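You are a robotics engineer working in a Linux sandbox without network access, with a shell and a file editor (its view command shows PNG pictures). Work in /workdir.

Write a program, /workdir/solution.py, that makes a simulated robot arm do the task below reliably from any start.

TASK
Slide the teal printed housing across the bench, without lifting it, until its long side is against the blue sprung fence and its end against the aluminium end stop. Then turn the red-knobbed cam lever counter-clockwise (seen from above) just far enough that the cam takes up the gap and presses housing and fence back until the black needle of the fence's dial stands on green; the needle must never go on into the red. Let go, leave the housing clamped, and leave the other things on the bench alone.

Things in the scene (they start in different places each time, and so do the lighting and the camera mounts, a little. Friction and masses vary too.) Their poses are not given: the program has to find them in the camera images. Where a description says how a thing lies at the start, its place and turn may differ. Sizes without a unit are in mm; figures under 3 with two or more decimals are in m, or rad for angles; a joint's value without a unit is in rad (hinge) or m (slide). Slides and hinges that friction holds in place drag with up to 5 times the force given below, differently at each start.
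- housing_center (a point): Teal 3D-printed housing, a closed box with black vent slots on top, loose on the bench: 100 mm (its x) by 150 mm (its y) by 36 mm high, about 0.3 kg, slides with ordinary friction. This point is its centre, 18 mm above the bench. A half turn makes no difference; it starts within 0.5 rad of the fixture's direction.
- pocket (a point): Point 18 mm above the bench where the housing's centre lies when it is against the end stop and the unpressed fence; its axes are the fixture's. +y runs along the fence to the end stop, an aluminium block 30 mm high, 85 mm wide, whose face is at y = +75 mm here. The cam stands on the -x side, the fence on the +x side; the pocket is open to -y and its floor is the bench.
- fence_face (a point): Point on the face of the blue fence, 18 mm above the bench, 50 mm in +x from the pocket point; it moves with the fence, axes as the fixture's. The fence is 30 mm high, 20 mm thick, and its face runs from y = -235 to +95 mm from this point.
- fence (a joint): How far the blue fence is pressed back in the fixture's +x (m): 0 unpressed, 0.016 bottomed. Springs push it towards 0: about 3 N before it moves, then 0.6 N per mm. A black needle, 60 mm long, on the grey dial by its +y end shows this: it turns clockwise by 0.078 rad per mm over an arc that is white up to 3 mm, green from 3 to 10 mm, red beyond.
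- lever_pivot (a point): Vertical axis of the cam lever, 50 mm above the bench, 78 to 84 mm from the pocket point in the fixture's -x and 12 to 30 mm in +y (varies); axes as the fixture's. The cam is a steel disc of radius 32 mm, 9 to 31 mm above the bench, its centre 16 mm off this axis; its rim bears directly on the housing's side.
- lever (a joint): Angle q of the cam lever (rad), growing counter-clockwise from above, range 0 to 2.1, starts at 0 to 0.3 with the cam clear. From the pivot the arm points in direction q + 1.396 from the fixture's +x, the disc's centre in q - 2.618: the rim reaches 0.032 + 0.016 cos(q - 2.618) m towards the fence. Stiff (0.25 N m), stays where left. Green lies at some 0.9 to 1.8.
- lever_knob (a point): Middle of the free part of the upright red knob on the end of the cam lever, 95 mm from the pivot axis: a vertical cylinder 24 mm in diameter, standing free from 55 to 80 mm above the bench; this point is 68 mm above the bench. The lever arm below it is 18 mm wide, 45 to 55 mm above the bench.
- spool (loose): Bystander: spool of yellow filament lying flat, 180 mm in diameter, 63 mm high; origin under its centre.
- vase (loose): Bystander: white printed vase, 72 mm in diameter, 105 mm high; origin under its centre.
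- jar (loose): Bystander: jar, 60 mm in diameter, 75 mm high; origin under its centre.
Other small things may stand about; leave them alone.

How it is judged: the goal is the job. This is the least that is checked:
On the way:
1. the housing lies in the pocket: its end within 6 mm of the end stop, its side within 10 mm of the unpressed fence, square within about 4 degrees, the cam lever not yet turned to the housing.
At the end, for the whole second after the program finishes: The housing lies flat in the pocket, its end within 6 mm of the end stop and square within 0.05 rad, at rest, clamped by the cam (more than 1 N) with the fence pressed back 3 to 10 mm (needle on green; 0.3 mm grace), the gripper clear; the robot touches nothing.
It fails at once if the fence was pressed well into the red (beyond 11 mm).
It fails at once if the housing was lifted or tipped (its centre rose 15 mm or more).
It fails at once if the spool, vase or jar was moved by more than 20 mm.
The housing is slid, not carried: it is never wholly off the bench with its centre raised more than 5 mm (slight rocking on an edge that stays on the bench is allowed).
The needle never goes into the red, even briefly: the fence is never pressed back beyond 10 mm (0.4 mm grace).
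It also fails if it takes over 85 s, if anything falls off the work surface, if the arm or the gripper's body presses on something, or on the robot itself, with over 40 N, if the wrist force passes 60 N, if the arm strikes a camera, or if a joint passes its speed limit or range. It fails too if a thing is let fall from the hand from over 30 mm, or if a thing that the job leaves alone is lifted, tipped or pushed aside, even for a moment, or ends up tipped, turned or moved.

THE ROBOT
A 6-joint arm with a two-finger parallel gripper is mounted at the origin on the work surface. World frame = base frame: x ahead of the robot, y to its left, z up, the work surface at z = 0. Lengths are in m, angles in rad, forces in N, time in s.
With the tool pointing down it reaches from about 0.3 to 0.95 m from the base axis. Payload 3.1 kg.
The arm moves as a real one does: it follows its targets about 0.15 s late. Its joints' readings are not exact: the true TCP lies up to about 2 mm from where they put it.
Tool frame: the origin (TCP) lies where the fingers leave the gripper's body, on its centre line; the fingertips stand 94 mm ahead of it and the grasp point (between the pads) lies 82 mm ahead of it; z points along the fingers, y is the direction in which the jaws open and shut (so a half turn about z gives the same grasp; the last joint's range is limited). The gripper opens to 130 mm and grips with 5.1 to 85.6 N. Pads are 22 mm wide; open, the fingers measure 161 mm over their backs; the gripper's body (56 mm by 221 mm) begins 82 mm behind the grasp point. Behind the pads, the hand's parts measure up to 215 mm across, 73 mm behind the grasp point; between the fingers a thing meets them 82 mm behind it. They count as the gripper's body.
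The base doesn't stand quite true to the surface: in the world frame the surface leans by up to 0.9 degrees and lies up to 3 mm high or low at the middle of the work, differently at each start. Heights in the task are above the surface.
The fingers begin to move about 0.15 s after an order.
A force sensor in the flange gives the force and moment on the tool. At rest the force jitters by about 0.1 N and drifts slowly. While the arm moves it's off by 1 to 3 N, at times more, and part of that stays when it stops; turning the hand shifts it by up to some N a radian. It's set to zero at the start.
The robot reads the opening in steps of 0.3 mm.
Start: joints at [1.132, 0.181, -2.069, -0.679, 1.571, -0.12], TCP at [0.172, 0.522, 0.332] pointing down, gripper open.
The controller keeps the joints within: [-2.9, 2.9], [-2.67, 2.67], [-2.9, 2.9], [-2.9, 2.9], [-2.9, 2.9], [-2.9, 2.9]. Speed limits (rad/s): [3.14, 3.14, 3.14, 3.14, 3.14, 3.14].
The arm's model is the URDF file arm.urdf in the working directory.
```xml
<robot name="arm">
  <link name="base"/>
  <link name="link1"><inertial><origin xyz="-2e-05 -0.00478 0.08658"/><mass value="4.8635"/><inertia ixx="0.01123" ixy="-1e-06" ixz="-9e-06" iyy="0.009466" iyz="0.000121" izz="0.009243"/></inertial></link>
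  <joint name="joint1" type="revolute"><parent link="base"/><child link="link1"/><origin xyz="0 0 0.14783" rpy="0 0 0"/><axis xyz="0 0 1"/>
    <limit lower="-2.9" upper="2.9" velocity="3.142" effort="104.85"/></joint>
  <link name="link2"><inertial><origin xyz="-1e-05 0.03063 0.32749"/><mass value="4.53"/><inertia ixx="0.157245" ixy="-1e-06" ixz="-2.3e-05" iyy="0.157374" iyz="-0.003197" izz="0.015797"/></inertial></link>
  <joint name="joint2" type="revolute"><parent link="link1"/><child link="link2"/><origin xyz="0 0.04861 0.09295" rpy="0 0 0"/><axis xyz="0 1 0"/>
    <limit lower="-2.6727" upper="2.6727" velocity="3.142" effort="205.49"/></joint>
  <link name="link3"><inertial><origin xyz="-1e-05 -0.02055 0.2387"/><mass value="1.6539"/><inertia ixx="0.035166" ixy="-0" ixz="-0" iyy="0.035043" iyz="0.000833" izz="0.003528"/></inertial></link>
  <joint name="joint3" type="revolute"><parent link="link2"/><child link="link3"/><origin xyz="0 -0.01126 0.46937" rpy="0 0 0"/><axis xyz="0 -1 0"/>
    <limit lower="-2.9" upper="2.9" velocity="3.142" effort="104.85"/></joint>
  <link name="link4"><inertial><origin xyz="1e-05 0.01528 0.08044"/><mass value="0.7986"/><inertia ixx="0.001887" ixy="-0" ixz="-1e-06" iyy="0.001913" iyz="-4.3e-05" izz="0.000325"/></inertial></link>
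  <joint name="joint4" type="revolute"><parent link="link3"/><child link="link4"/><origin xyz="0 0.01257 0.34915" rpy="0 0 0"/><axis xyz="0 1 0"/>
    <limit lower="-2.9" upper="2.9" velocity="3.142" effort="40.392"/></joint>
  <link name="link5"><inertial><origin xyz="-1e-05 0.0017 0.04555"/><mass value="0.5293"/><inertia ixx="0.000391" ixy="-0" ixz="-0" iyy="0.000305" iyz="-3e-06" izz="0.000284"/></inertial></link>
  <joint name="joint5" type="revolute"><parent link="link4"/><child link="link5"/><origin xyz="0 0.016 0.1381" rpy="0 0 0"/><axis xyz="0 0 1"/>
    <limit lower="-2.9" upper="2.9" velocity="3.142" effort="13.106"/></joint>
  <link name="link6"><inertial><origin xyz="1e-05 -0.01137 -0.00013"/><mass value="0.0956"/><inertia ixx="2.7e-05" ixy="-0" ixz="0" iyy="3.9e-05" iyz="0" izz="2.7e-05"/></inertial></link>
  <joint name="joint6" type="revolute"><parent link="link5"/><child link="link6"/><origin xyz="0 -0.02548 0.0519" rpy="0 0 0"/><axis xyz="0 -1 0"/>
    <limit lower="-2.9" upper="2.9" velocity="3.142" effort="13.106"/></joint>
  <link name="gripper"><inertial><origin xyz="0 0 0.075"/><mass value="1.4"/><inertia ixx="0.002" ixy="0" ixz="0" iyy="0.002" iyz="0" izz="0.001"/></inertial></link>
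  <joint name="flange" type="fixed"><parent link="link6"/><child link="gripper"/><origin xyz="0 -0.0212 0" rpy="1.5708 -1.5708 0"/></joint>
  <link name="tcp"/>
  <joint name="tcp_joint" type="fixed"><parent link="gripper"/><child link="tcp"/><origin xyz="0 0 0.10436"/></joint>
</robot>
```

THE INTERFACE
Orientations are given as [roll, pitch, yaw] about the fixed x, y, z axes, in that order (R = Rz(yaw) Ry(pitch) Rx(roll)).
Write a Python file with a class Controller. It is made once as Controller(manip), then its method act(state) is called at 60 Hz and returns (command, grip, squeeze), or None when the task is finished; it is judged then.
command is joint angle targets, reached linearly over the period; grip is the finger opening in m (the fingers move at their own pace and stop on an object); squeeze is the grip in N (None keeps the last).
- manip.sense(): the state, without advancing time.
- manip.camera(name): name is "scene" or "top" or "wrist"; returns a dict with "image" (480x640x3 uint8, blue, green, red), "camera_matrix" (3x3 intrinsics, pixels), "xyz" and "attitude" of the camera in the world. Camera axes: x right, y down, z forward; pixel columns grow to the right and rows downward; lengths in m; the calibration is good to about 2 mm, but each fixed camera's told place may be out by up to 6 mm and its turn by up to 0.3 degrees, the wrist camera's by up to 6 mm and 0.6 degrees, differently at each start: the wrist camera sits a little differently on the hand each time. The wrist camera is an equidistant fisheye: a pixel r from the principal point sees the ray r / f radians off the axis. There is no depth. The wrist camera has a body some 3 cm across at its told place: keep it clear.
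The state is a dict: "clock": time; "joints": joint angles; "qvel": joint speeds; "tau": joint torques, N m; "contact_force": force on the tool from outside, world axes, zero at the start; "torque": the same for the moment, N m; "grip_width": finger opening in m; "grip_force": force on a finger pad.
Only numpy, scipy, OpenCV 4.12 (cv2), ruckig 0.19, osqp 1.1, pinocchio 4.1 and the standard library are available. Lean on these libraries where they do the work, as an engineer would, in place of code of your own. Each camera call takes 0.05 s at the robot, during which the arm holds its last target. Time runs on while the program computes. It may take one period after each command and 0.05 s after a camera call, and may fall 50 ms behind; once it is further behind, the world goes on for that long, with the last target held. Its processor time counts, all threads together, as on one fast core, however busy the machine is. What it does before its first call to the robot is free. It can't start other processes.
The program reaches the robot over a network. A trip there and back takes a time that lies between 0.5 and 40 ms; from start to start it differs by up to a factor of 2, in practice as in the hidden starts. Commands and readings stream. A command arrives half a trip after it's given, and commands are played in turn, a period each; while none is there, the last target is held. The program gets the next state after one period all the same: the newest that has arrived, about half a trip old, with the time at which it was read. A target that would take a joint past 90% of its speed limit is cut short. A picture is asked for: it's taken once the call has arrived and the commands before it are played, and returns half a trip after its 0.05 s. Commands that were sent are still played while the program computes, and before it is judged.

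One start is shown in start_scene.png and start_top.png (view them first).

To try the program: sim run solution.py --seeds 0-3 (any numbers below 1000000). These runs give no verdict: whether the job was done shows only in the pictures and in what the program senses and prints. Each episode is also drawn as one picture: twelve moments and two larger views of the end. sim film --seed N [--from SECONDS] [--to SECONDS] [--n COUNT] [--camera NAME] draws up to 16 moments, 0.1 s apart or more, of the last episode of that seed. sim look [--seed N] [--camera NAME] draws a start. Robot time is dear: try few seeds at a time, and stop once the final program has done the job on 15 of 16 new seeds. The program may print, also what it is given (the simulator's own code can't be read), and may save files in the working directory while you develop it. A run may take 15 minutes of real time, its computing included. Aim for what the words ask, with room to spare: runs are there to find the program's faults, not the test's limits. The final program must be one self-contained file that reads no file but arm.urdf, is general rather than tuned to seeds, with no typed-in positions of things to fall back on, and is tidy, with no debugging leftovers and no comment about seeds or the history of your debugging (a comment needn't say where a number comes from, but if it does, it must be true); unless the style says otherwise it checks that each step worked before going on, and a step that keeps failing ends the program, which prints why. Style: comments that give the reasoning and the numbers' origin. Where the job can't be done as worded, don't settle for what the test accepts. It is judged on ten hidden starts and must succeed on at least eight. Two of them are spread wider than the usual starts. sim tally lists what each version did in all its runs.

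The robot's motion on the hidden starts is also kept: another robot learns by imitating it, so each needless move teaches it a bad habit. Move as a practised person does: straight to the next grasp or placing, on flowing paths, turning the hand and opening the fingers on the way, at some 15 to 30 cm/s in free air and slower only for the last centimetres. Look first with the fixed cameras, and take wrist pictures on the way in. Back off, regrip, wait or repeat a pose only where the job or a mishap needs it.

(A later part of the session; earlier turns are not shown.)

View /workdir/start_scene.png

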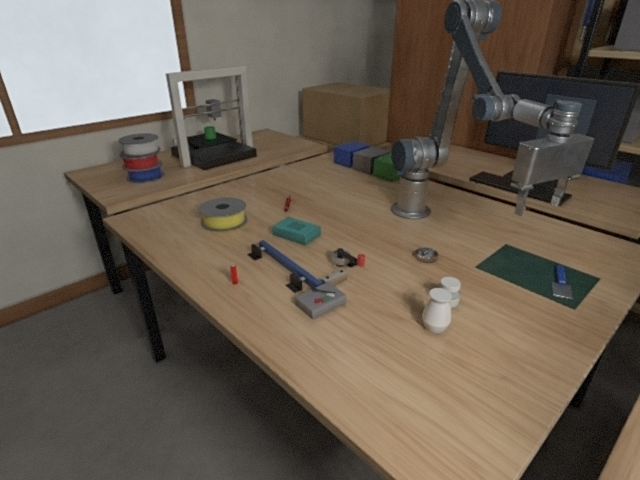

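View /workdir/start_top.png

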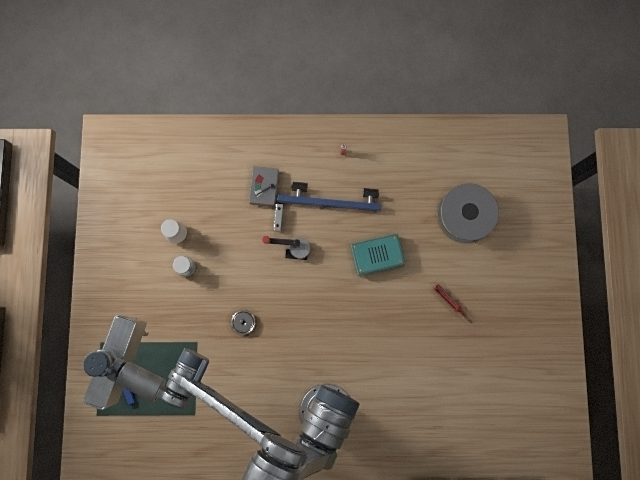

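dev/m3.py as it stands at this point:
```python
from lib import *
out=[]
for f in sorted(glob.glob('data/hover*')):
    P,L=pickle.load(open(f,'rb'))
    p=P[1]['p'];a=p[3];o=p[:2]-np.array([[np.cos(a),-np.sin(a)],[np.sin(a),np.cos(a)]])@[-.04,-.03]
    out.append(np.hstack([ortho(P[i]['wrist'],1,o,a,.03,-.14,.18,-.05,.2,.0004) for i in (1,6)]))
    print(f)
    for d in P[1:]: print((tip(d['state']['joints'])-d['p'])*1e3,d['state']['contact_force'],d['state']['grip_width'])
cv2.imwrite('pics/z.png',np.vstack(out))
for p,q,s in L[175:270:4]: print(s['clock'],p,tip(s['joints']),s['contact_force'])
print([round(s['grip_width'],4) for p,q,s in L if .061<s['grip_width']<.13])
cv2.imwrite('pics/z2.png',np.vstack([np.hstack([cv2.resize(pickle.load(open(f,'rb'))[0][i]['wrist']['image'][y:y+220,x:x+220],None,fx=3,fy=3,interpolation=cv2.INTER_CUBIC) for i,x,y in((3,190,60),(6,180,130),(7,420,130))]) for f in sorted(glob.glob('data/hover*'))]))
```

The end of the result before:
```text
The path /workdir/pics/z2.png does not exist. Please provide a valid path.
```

```bash
cd /workdir; python dev/m3.py
```

View /workdir/pics/z.png

View /workdir/pics/z2.png

```text
data/hover_-0.1027.pkl
[-0.2341  1.079  -0.0579  1.4512] [-0.4955  0.5219 -0.1287] 0.12991999999999998
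[0.126  1.4329 0.0716 1.6485] [-0.4792  0.6273  0.2849] 0.12991999999999998
[0.4383 1.3157 0.061  1.3966] [-0.1626 -0.2619  0.4504] 0.12991999999999998
[ 0.0117 -0.0513  0.055  -0.036 ] [-0.4938  0.5018  0.6588] 0.12991999999999998
[ 0.0116 -0.2372  0.0008 -0.6281] [-0.6161  0.3651  0.2183] 0.059919999999999994
[ 0.0477 -0.1466 -0.0674 -0.6234] [ 0.0025  0.577  -0.1422] 0.059919999999999994
[ 0.0121 -0.0048  0.0362 -0.0903] [-0.8375  0.3525  0.3464] 0.059919999999999994
[0.0933 0.036  0.0143 0.9857] [-2.8251  0.9641 -0.1885] 0.059919999999999994
data/hover_-0.1948.pkl
[-0.1318  1.4964  0.1087  1.4529] [-1.392   0.2618  0.0559] 0.12991999999999998
[0.199  1.9372 0.0879 1.8965] [-1.3495  0.3057 -0.2715] 0.12991999999999998
[0.5057 1.7245 0.1204 0.7989] [ 2.3117 -0.9201  0.0938] 0.12991999999999998
[-0.0117  0.0399  0.0399  1.012 ] [-0.808   0.4913 -0.1834] 0.12991999999999998
[-0.0109 -0.2696 -0.0129 -0.6547] [-1.0914 -0.1804 -0.0936] 0.059919999999999994
[-0.0256 -0.1904 -0.1249 -0.6267] [-1.1659 -0.1065 -0.6817] 0.059919999999999994
[ 0.007   0.0069  0.0403 -0.062 ] [-0.8944  0.3083  0.2347] 0.059919999999999994
[0.0916 0.0269 0.0153 0.8773] [-8.3349 -4.2232 -0.4399] 0.059919999999999994
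data/hover_0.1799.pkl
[-0.0292  0.0562  0.0073  0.4181] [ 1.1723  2.621  -0.0519] 0.12991999999999998
[0.0284 0.1868 0.0425 0.4069] [ 1.329   2.4571 -0.0972] 0.12991999999999998
[0.0847 0.1426 0.0844 0.3492] [0.8807 2.8214 0.1279] 0.12991999999999998
[-0.8036 -1.7135 -0.1435 -2.8775] [1.4397 2.4545 0.5412] 0.12991999999999998
[-0.0055 -0.167  -0.0169 -0.5404] [1.4172 1.9412 0.363 ] 0.059919999999999994
[ 0.0542 -0.084  -0.04   -0.425 ] [ 2.4848  2.2316 -0.1117] 0.059919999999999994
[ 0.0162  0.0395  0.0343 -0.0467] [1.2651 2.0993 0.8598] 0.059919999999999994
[   0.0053   -0.0355   -0.0047 -131.4612] [ 1.2655  7.9085 -0.2237] 0.059919999999999994
3.0917 [ 0.5686 -0.0031  0.19    0.1799] [ 0.5685 -0.0031  0.19    0.1803] [1.0704 2.8113 0.0354]
3.3333 [ 0.5687 -0.0037  0.1898  0.1799] [ 0.5686 -0.0031  0.19    0.1803] [ 1.1616  2.5747 -0.0603]
3.4 [ 0.5692 -0.0063  0.1892  0.1799] [ 0.5686 -0.0031  0.19    0.1803] [1.0608 2.6261 0.4892]
3.4667 [ 0.5701 -0.0116  0.1879  0.1799] [ 0.5686 -0.0032  0.1897  0.1814] [1.3244 2.5038 0.4509]
3.5333 [ 0.5716 -0.0199  0.1857  0.1799] [ 0.5689 -0.0027  0.189   0.1835] [ 1.5236 10.1552 -0.1198]
3.6 [ 0.5736 -0.0309  0.1829  0.1799] [ 0.5694 -0.0077  0.1875  0.1832] [ 1.601   3.1016 -0.8679]
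3.6667 [ 0.576  -0.044   0.1796  0.1799] [ 0.5709 -0.0155  0.1859  0.1827] [1.1391 3.6652 0.0268]
3.7333 [ 0.5786 -0.0585  0.1759  0.1799] [ 0.5729 -0.0258  0.1835  0.182 ] [ 1.8364  3.4731 -0.1382]
3.8 [ 0.5813 -0.0731  0.1722  0.1799] [ 0.5752 -0.0382  0.1806  0.1812] [2.3337 3.2088 0.0477]
3.8667 [ 0.5838 -0.0871  0.1687  0.1799] [ 0.5777 -0.0517  0.1771  0.1805] [ 1.1961  3.0042 -0.6035]
3.9333 [ 0.5861 -0.0992  0.1656  0.1799] [ 0.5802 -0.0659  0.1735  0.1799] [ 0.8224  2.7184 -1.3301]
4.0 [ 0.5878 -0.109   0.1631  0.1799] [ 0.5826 -0.0799  0.17    0.1789] [ 1.6572  3.0417 -0.8423]
4.0667 [ 0.5891 -0.1158  0.1614  0.1799] [ 0.5846 -0.0938  0.1668  0.1763] [ 2.3517  3.5281 -0.0596]
4.1333 [ 0.5898 -0.1196  0.1604  0.1799] [ 0.586  -0.1058  0.1642  0.1758] [ 1.6923  0.2777 -0.1341]
4.2 [ 0.59   -0.121   0.16    0.1799] [ 0.5875 -0.1132  0.1623  0.1764] [ 1.5422  0.9121 -0.2364]
4.2667 [ 0.59   -0.1212  0.16    0.1799] [ 0.5885 -0.1178  0.161   0.1772] [1.8855 1.7186 0.0288]
4.3333 [ 0.59   -0.1212  0.16    0.1799] [ 0.5892 -0.1201  0.1604  0.178 ] [1.3634 2.114  0.003 ]
4.4 [ 0.59   -0.1212  0.16    0.1799] [ 0.5896 -0.1209  0.1602  0.1789] [ 1.257   2.3296 -0.0932]
4.4667 [ 0.59   -0.1212  0.16    0.1799] [ 0.5898 -0.1211  0.1601  0.1795] [ 1.3162  2.4017 -0.4504]
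4.5333 [ 0.59   -0.1212  0.16    0.1799] [ 0.59   -0.1211  0.1601  0.18  ] [ 1.3571  2.4078 -0.4766]
4.6 [ 0.59   -0.1212  0.16    0.1799] [ 0.59   -0.1211  0.1601  0.1802] [ 1.5839  2.3074 -0.4385]
4.6667 [ 0.59   -0.1212  0.16    0.1799] [ 0.59   -0.121   0.1601  0.1802] [ 1.2155  2.1596 -0.2462]
4.9083 [ 0.59   -0.1216  0.1598  0.1799] [ 0.5901 -0.121   0.16    0.1803] [ 1.2517  2.3828 -0.1443]
4.975 [ 0.59   -0.124   0.1588  0.1804] [ 0.5901 -0.121   0.16    0.1802] [1.2944 2.2063 0.0266]
[0.1299, 0.1299, 0.1299, 0.1299, 0.1299, 0.1299, 0.1299, 0.1299, 0.1299, 0.1299, 0.1299, 0.1299, 0.1299, 0.1299, 0.1299, 0.1299, 0.1299, 0.1299, 0.1299, 0.1299, 0.1299, 0.1299, 0.1299, 0.1299, 0.1299, 0.1299, 0.1299, 0.1299, 0.1299, 0.1299, 0.1299, 0.1299, 0.1299, 0.1299, 0.1299, 0.1299, 0.1299, 0.1299, 0.1299, 0.1299, 0.1299, 0.1299, 0.1299, 0.1299, 0.1299, 0.1299, 0.1299, 0.1299, 0.1299, 0.1299, 0.1299, 0.1299, 0.1299, 0.1299, 0.1299, 0.1299, 0.1299, 0.1299, 0.1299, 0.1299, 0.1299, 0.1299, 0.1299, 0.1299, 0.1299, 0.1299, 0.1299, 0.1299, 0.1299, 0.1299, 0.1299, 0.1299, 0.1299, 0.1299, 0.1299, 0.1299, 0.1299, 0.1299, 0.1299, 0.1299, 0.1299, 0.1299, 0.1299, 0.1299, 0.1299, 0.1299, 0.1299, 0.1299, 0.1299, 0.1299, 0.1299, 0.1299, 0.1299, 0.1299, 0.1299, 0.1299, 0.1299, 0.1299, 0.1299, 0.1299, 0.1299, 0.1299, 0.1299, 0.1299, 0.1299, 0.1299, 0.1299, 0.1299, 0.1299, 0.1299, 0.1299, 0.1299, 0.1299, 0.1299, 0.1299, 0.1299, 0.1299, 0.1299, 0.1299, 0.1299, 0.1299, 0.1299, 0.1299, 0.1299, 0.1299, 0.1299, 0.1299, 0.1299, 0.1299, 0.1299, 0.1299, 0.1299, 0.1299, 0.1299, 0.1299, 0.1299, 0.1299, 0.1299, 0.1299, 0.1299, 0.1299, 0.1299, 0.1299, 0.1299, 0.1299, 0.1299, 0.1299, 0.1299, 0.1299, 0.1299, 0.1299, 0.1299, 0.1299, 0.1299, 0.1299, 0.1299, 0.1299, 0.1299, 0.1299, 0.1299, 0.1299, 0.1299, 0.1299, 0.1299, 0.1299, 0.1299, 0.1299, 0.1299, 0.1299, 0.1299, 0.1299, 0.1299, 0.1299, 0.1299, 0.1299, 0.1299, 0.1299, 0.1299, 0.1299, 0.1299, 0.1299, 0.1299, 0.1299, 0.1299, 0.1299, 0.1299, 0.1299, 0.1299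, 0.1299, 0.1299, 0.1299, 0.1299, 0.1299, 0.1299, 0.1299, 0.1299, 0.1299, 0.1299, 0.1299, 0.1299, 0.1299, 0.1299, 0.1299, 0.1299, 0.1299, 0.1299, 0.1299, 0.1299, 0.1299, 0.1299, 0.1299, 0.1299, 0.1299, 0.1299, 0.1299, 0.1299, 0.1299, 0.1299, 0.1299, 0.1299, 0.1299, 0.1299, 0.1299, 0.1299, 0.1299, 0.1299, 0.1299, 0.1299, 0.1299, 0.1299, 0.1299, 0.1299, 0.1299, 0.1299, 0.1299, 0.1299, 0.1299, 0.1299, 0.1299, 0.1299, 0.1299, 0.1299, 0.1299, 0.1299, 0.1299, 0.1299, 0.1299, 0.1299, 0.1299, 0.1299, 0.1299, 0.1299, 0.1299, 0.1299, 0.1299, 0.1299, 0.1299, 0.1299, 0.1299, 0.1299, 0.1299, 0.1299, 0.1299, 0.1299, 0.1299, 0.1299, 0.1299, 0.1299, 0.1299, 0.1299, 0.1299, 0.1299, 0.1299, 0.1299, 0.1299, 0.1299, 0.1299, 0.1299, 0.1299, 0.1299, 0.1299, 0.1299, 0.1299, 0.1299, 0.1299, 0.1299, 0.1299, 0.1299, 0.1299, 0.1299, 0.1299, 0.1299, 0.1299, 0.1299, 0.1299, 0.1299, 0.1299, 0.1299, 0.1299, 0.1299, 0.1299, 0.1299, 0.1299, 0.1299, 0.1299, 0.1299, 0.1299, 0.1299, 0.1299, 0.1299, 0.1299, 0.1299, 0.1299, 0.1299, 0.1299, 0.1299, 0.1299, 0.1299, 0.1299, 0.1299, 0.1299, 0.1299, 0.1299, 0.1299, 0.1299, 0.1299, 0.1299, 0.1299, 0.1299, 0.1299, 0.1299, 0.1299, 0.1299, 0.1299, 0.1299, 0.1299, 0.1299, 0.1299, 0.1299, 0.1299, 0.1299, 0.1299, 0.1299, 0.1299, 0.1299, 0.1299, 0.1299, 0.1299, 0.1299, 0.1299, 0.1299, 0.1299, 0.1299, 0.1299, 0.1299, 0.1299, 0.1299, 0.1299, 0.1299, 0.1299, 0.1299, 0.1299, 0.1299, 0.1299, 0.1299, 0.1299, 0.1299, 0.1299, 0.1299, 0.1299, 0.1299, 0.1299, 0.1299, 0.1299, 0.1299, 0.1299, 0.1299, 0.1299, 0.1299, 0.1299, 0.1299, 0.1299, 0.1299, 0.1299, 0.1299, 0.1299, 0.1299, 0.1299, 0.1299, 0.1299, 0.1299, 0.1299, 0.1299, 0.1299, 0.1299, 0.1299, 0.1299, 0.1299, 0.1299, 0.1299, 0.1299, 0.1299, 0.1299, 0.1299, 0.1299, 0.1299, 0.1299, 0.1299, 0.1299, 0.1299, 0.1299, 0.1299, 0.1299, 0.1299, 0.1299, 0.1299, 0.1299, 0.1299, 0.1299, 0.1299, 0.1299, 0.1299, 0.1299, 0.1299, 0.1299, 0.1296, 0.128, 0.1252, 0.1218, 0.1179, 0.1137, 0.1092, 0.1047, 0.1, 0.0952, 0.0902, 0.0854, 0.0804, 0.0753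, 0.0708, 0.0678, 0.0655, 0.0638, 0.0627, 0.0619, 0.0613, 0.061]
```

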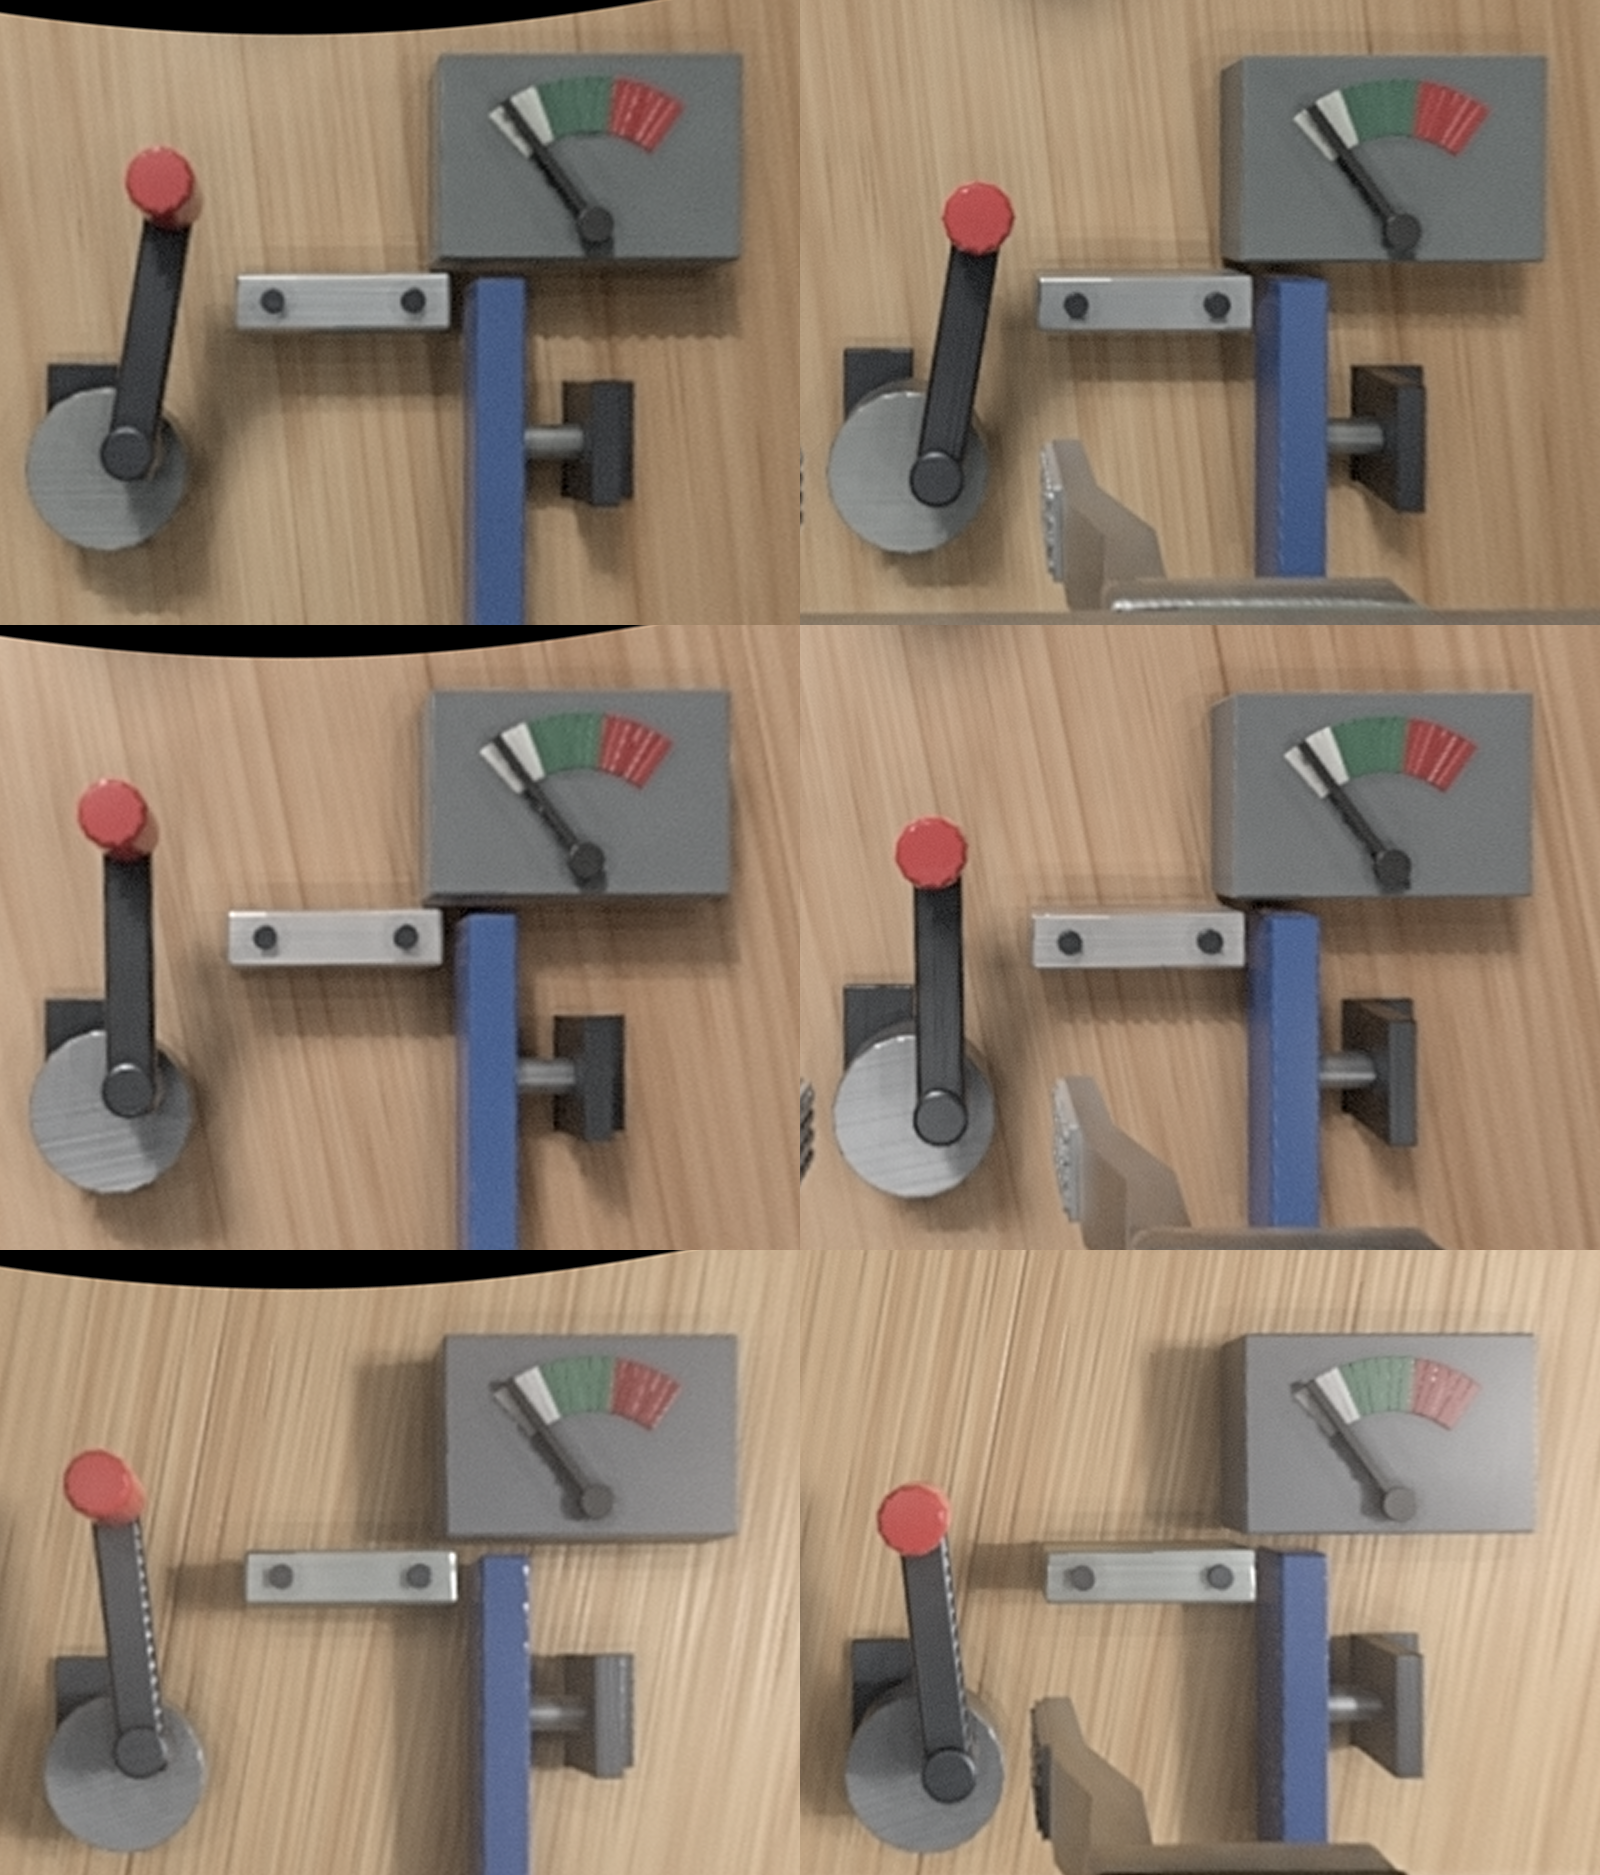

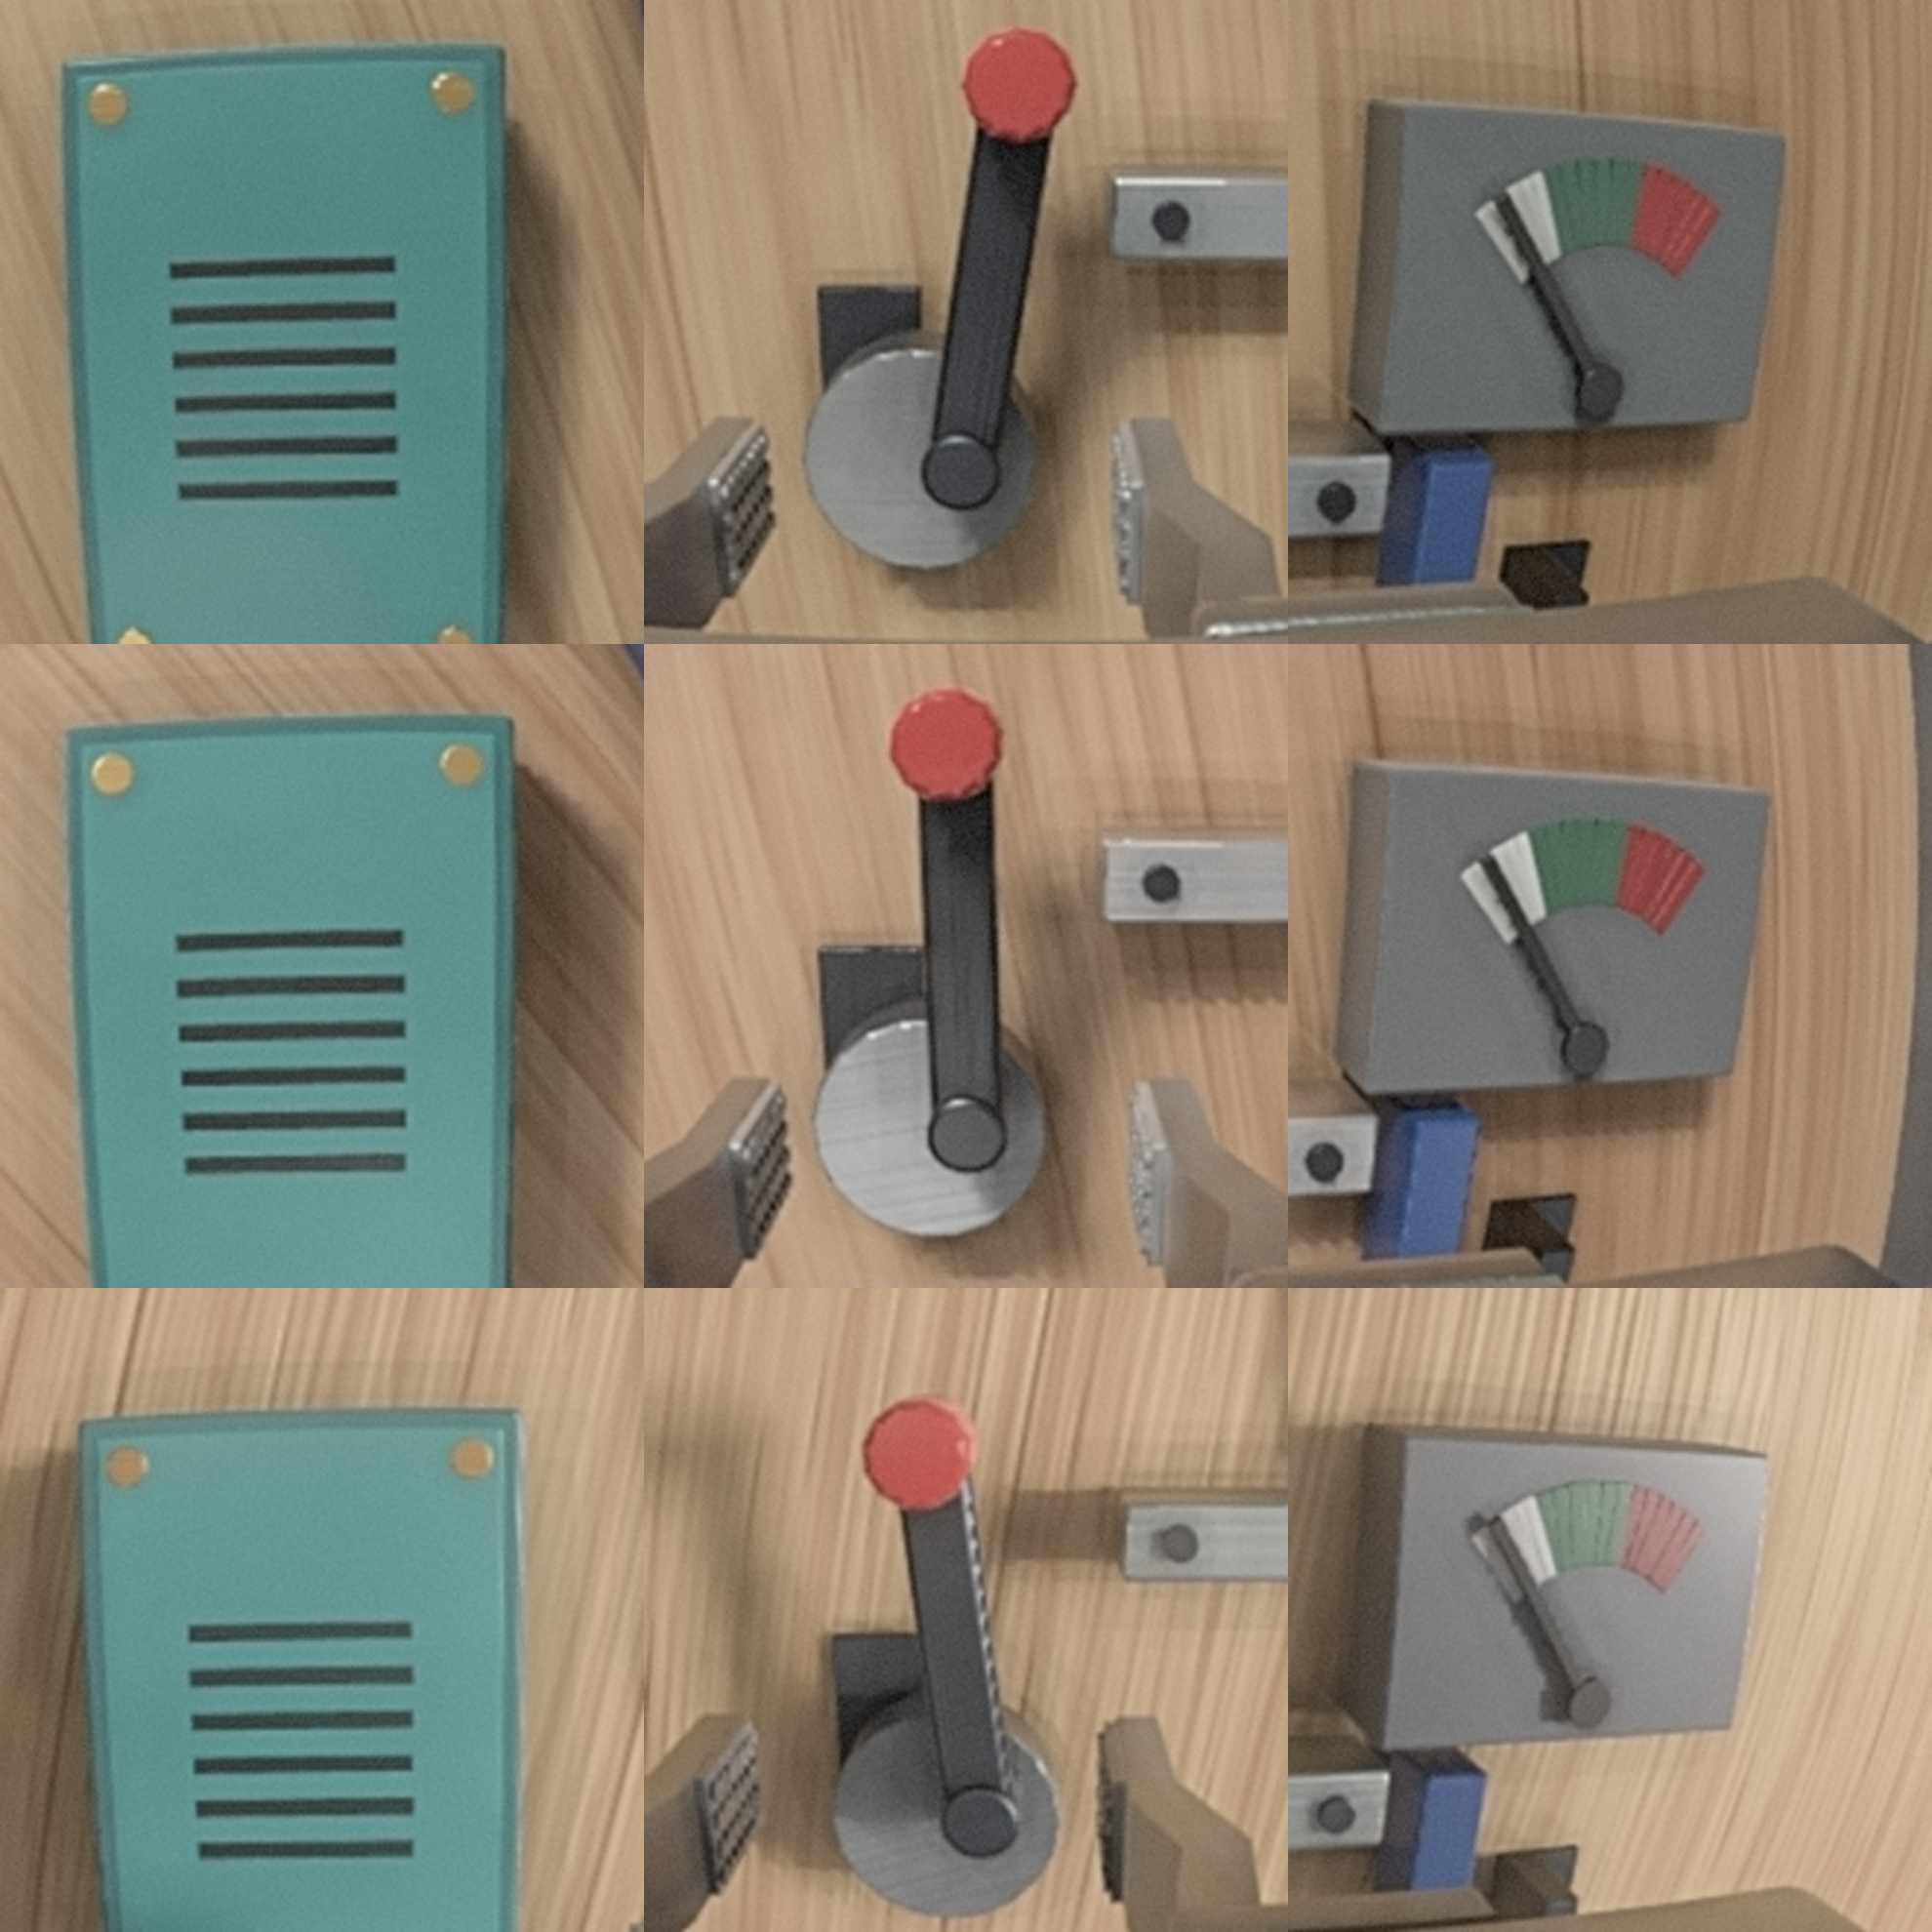

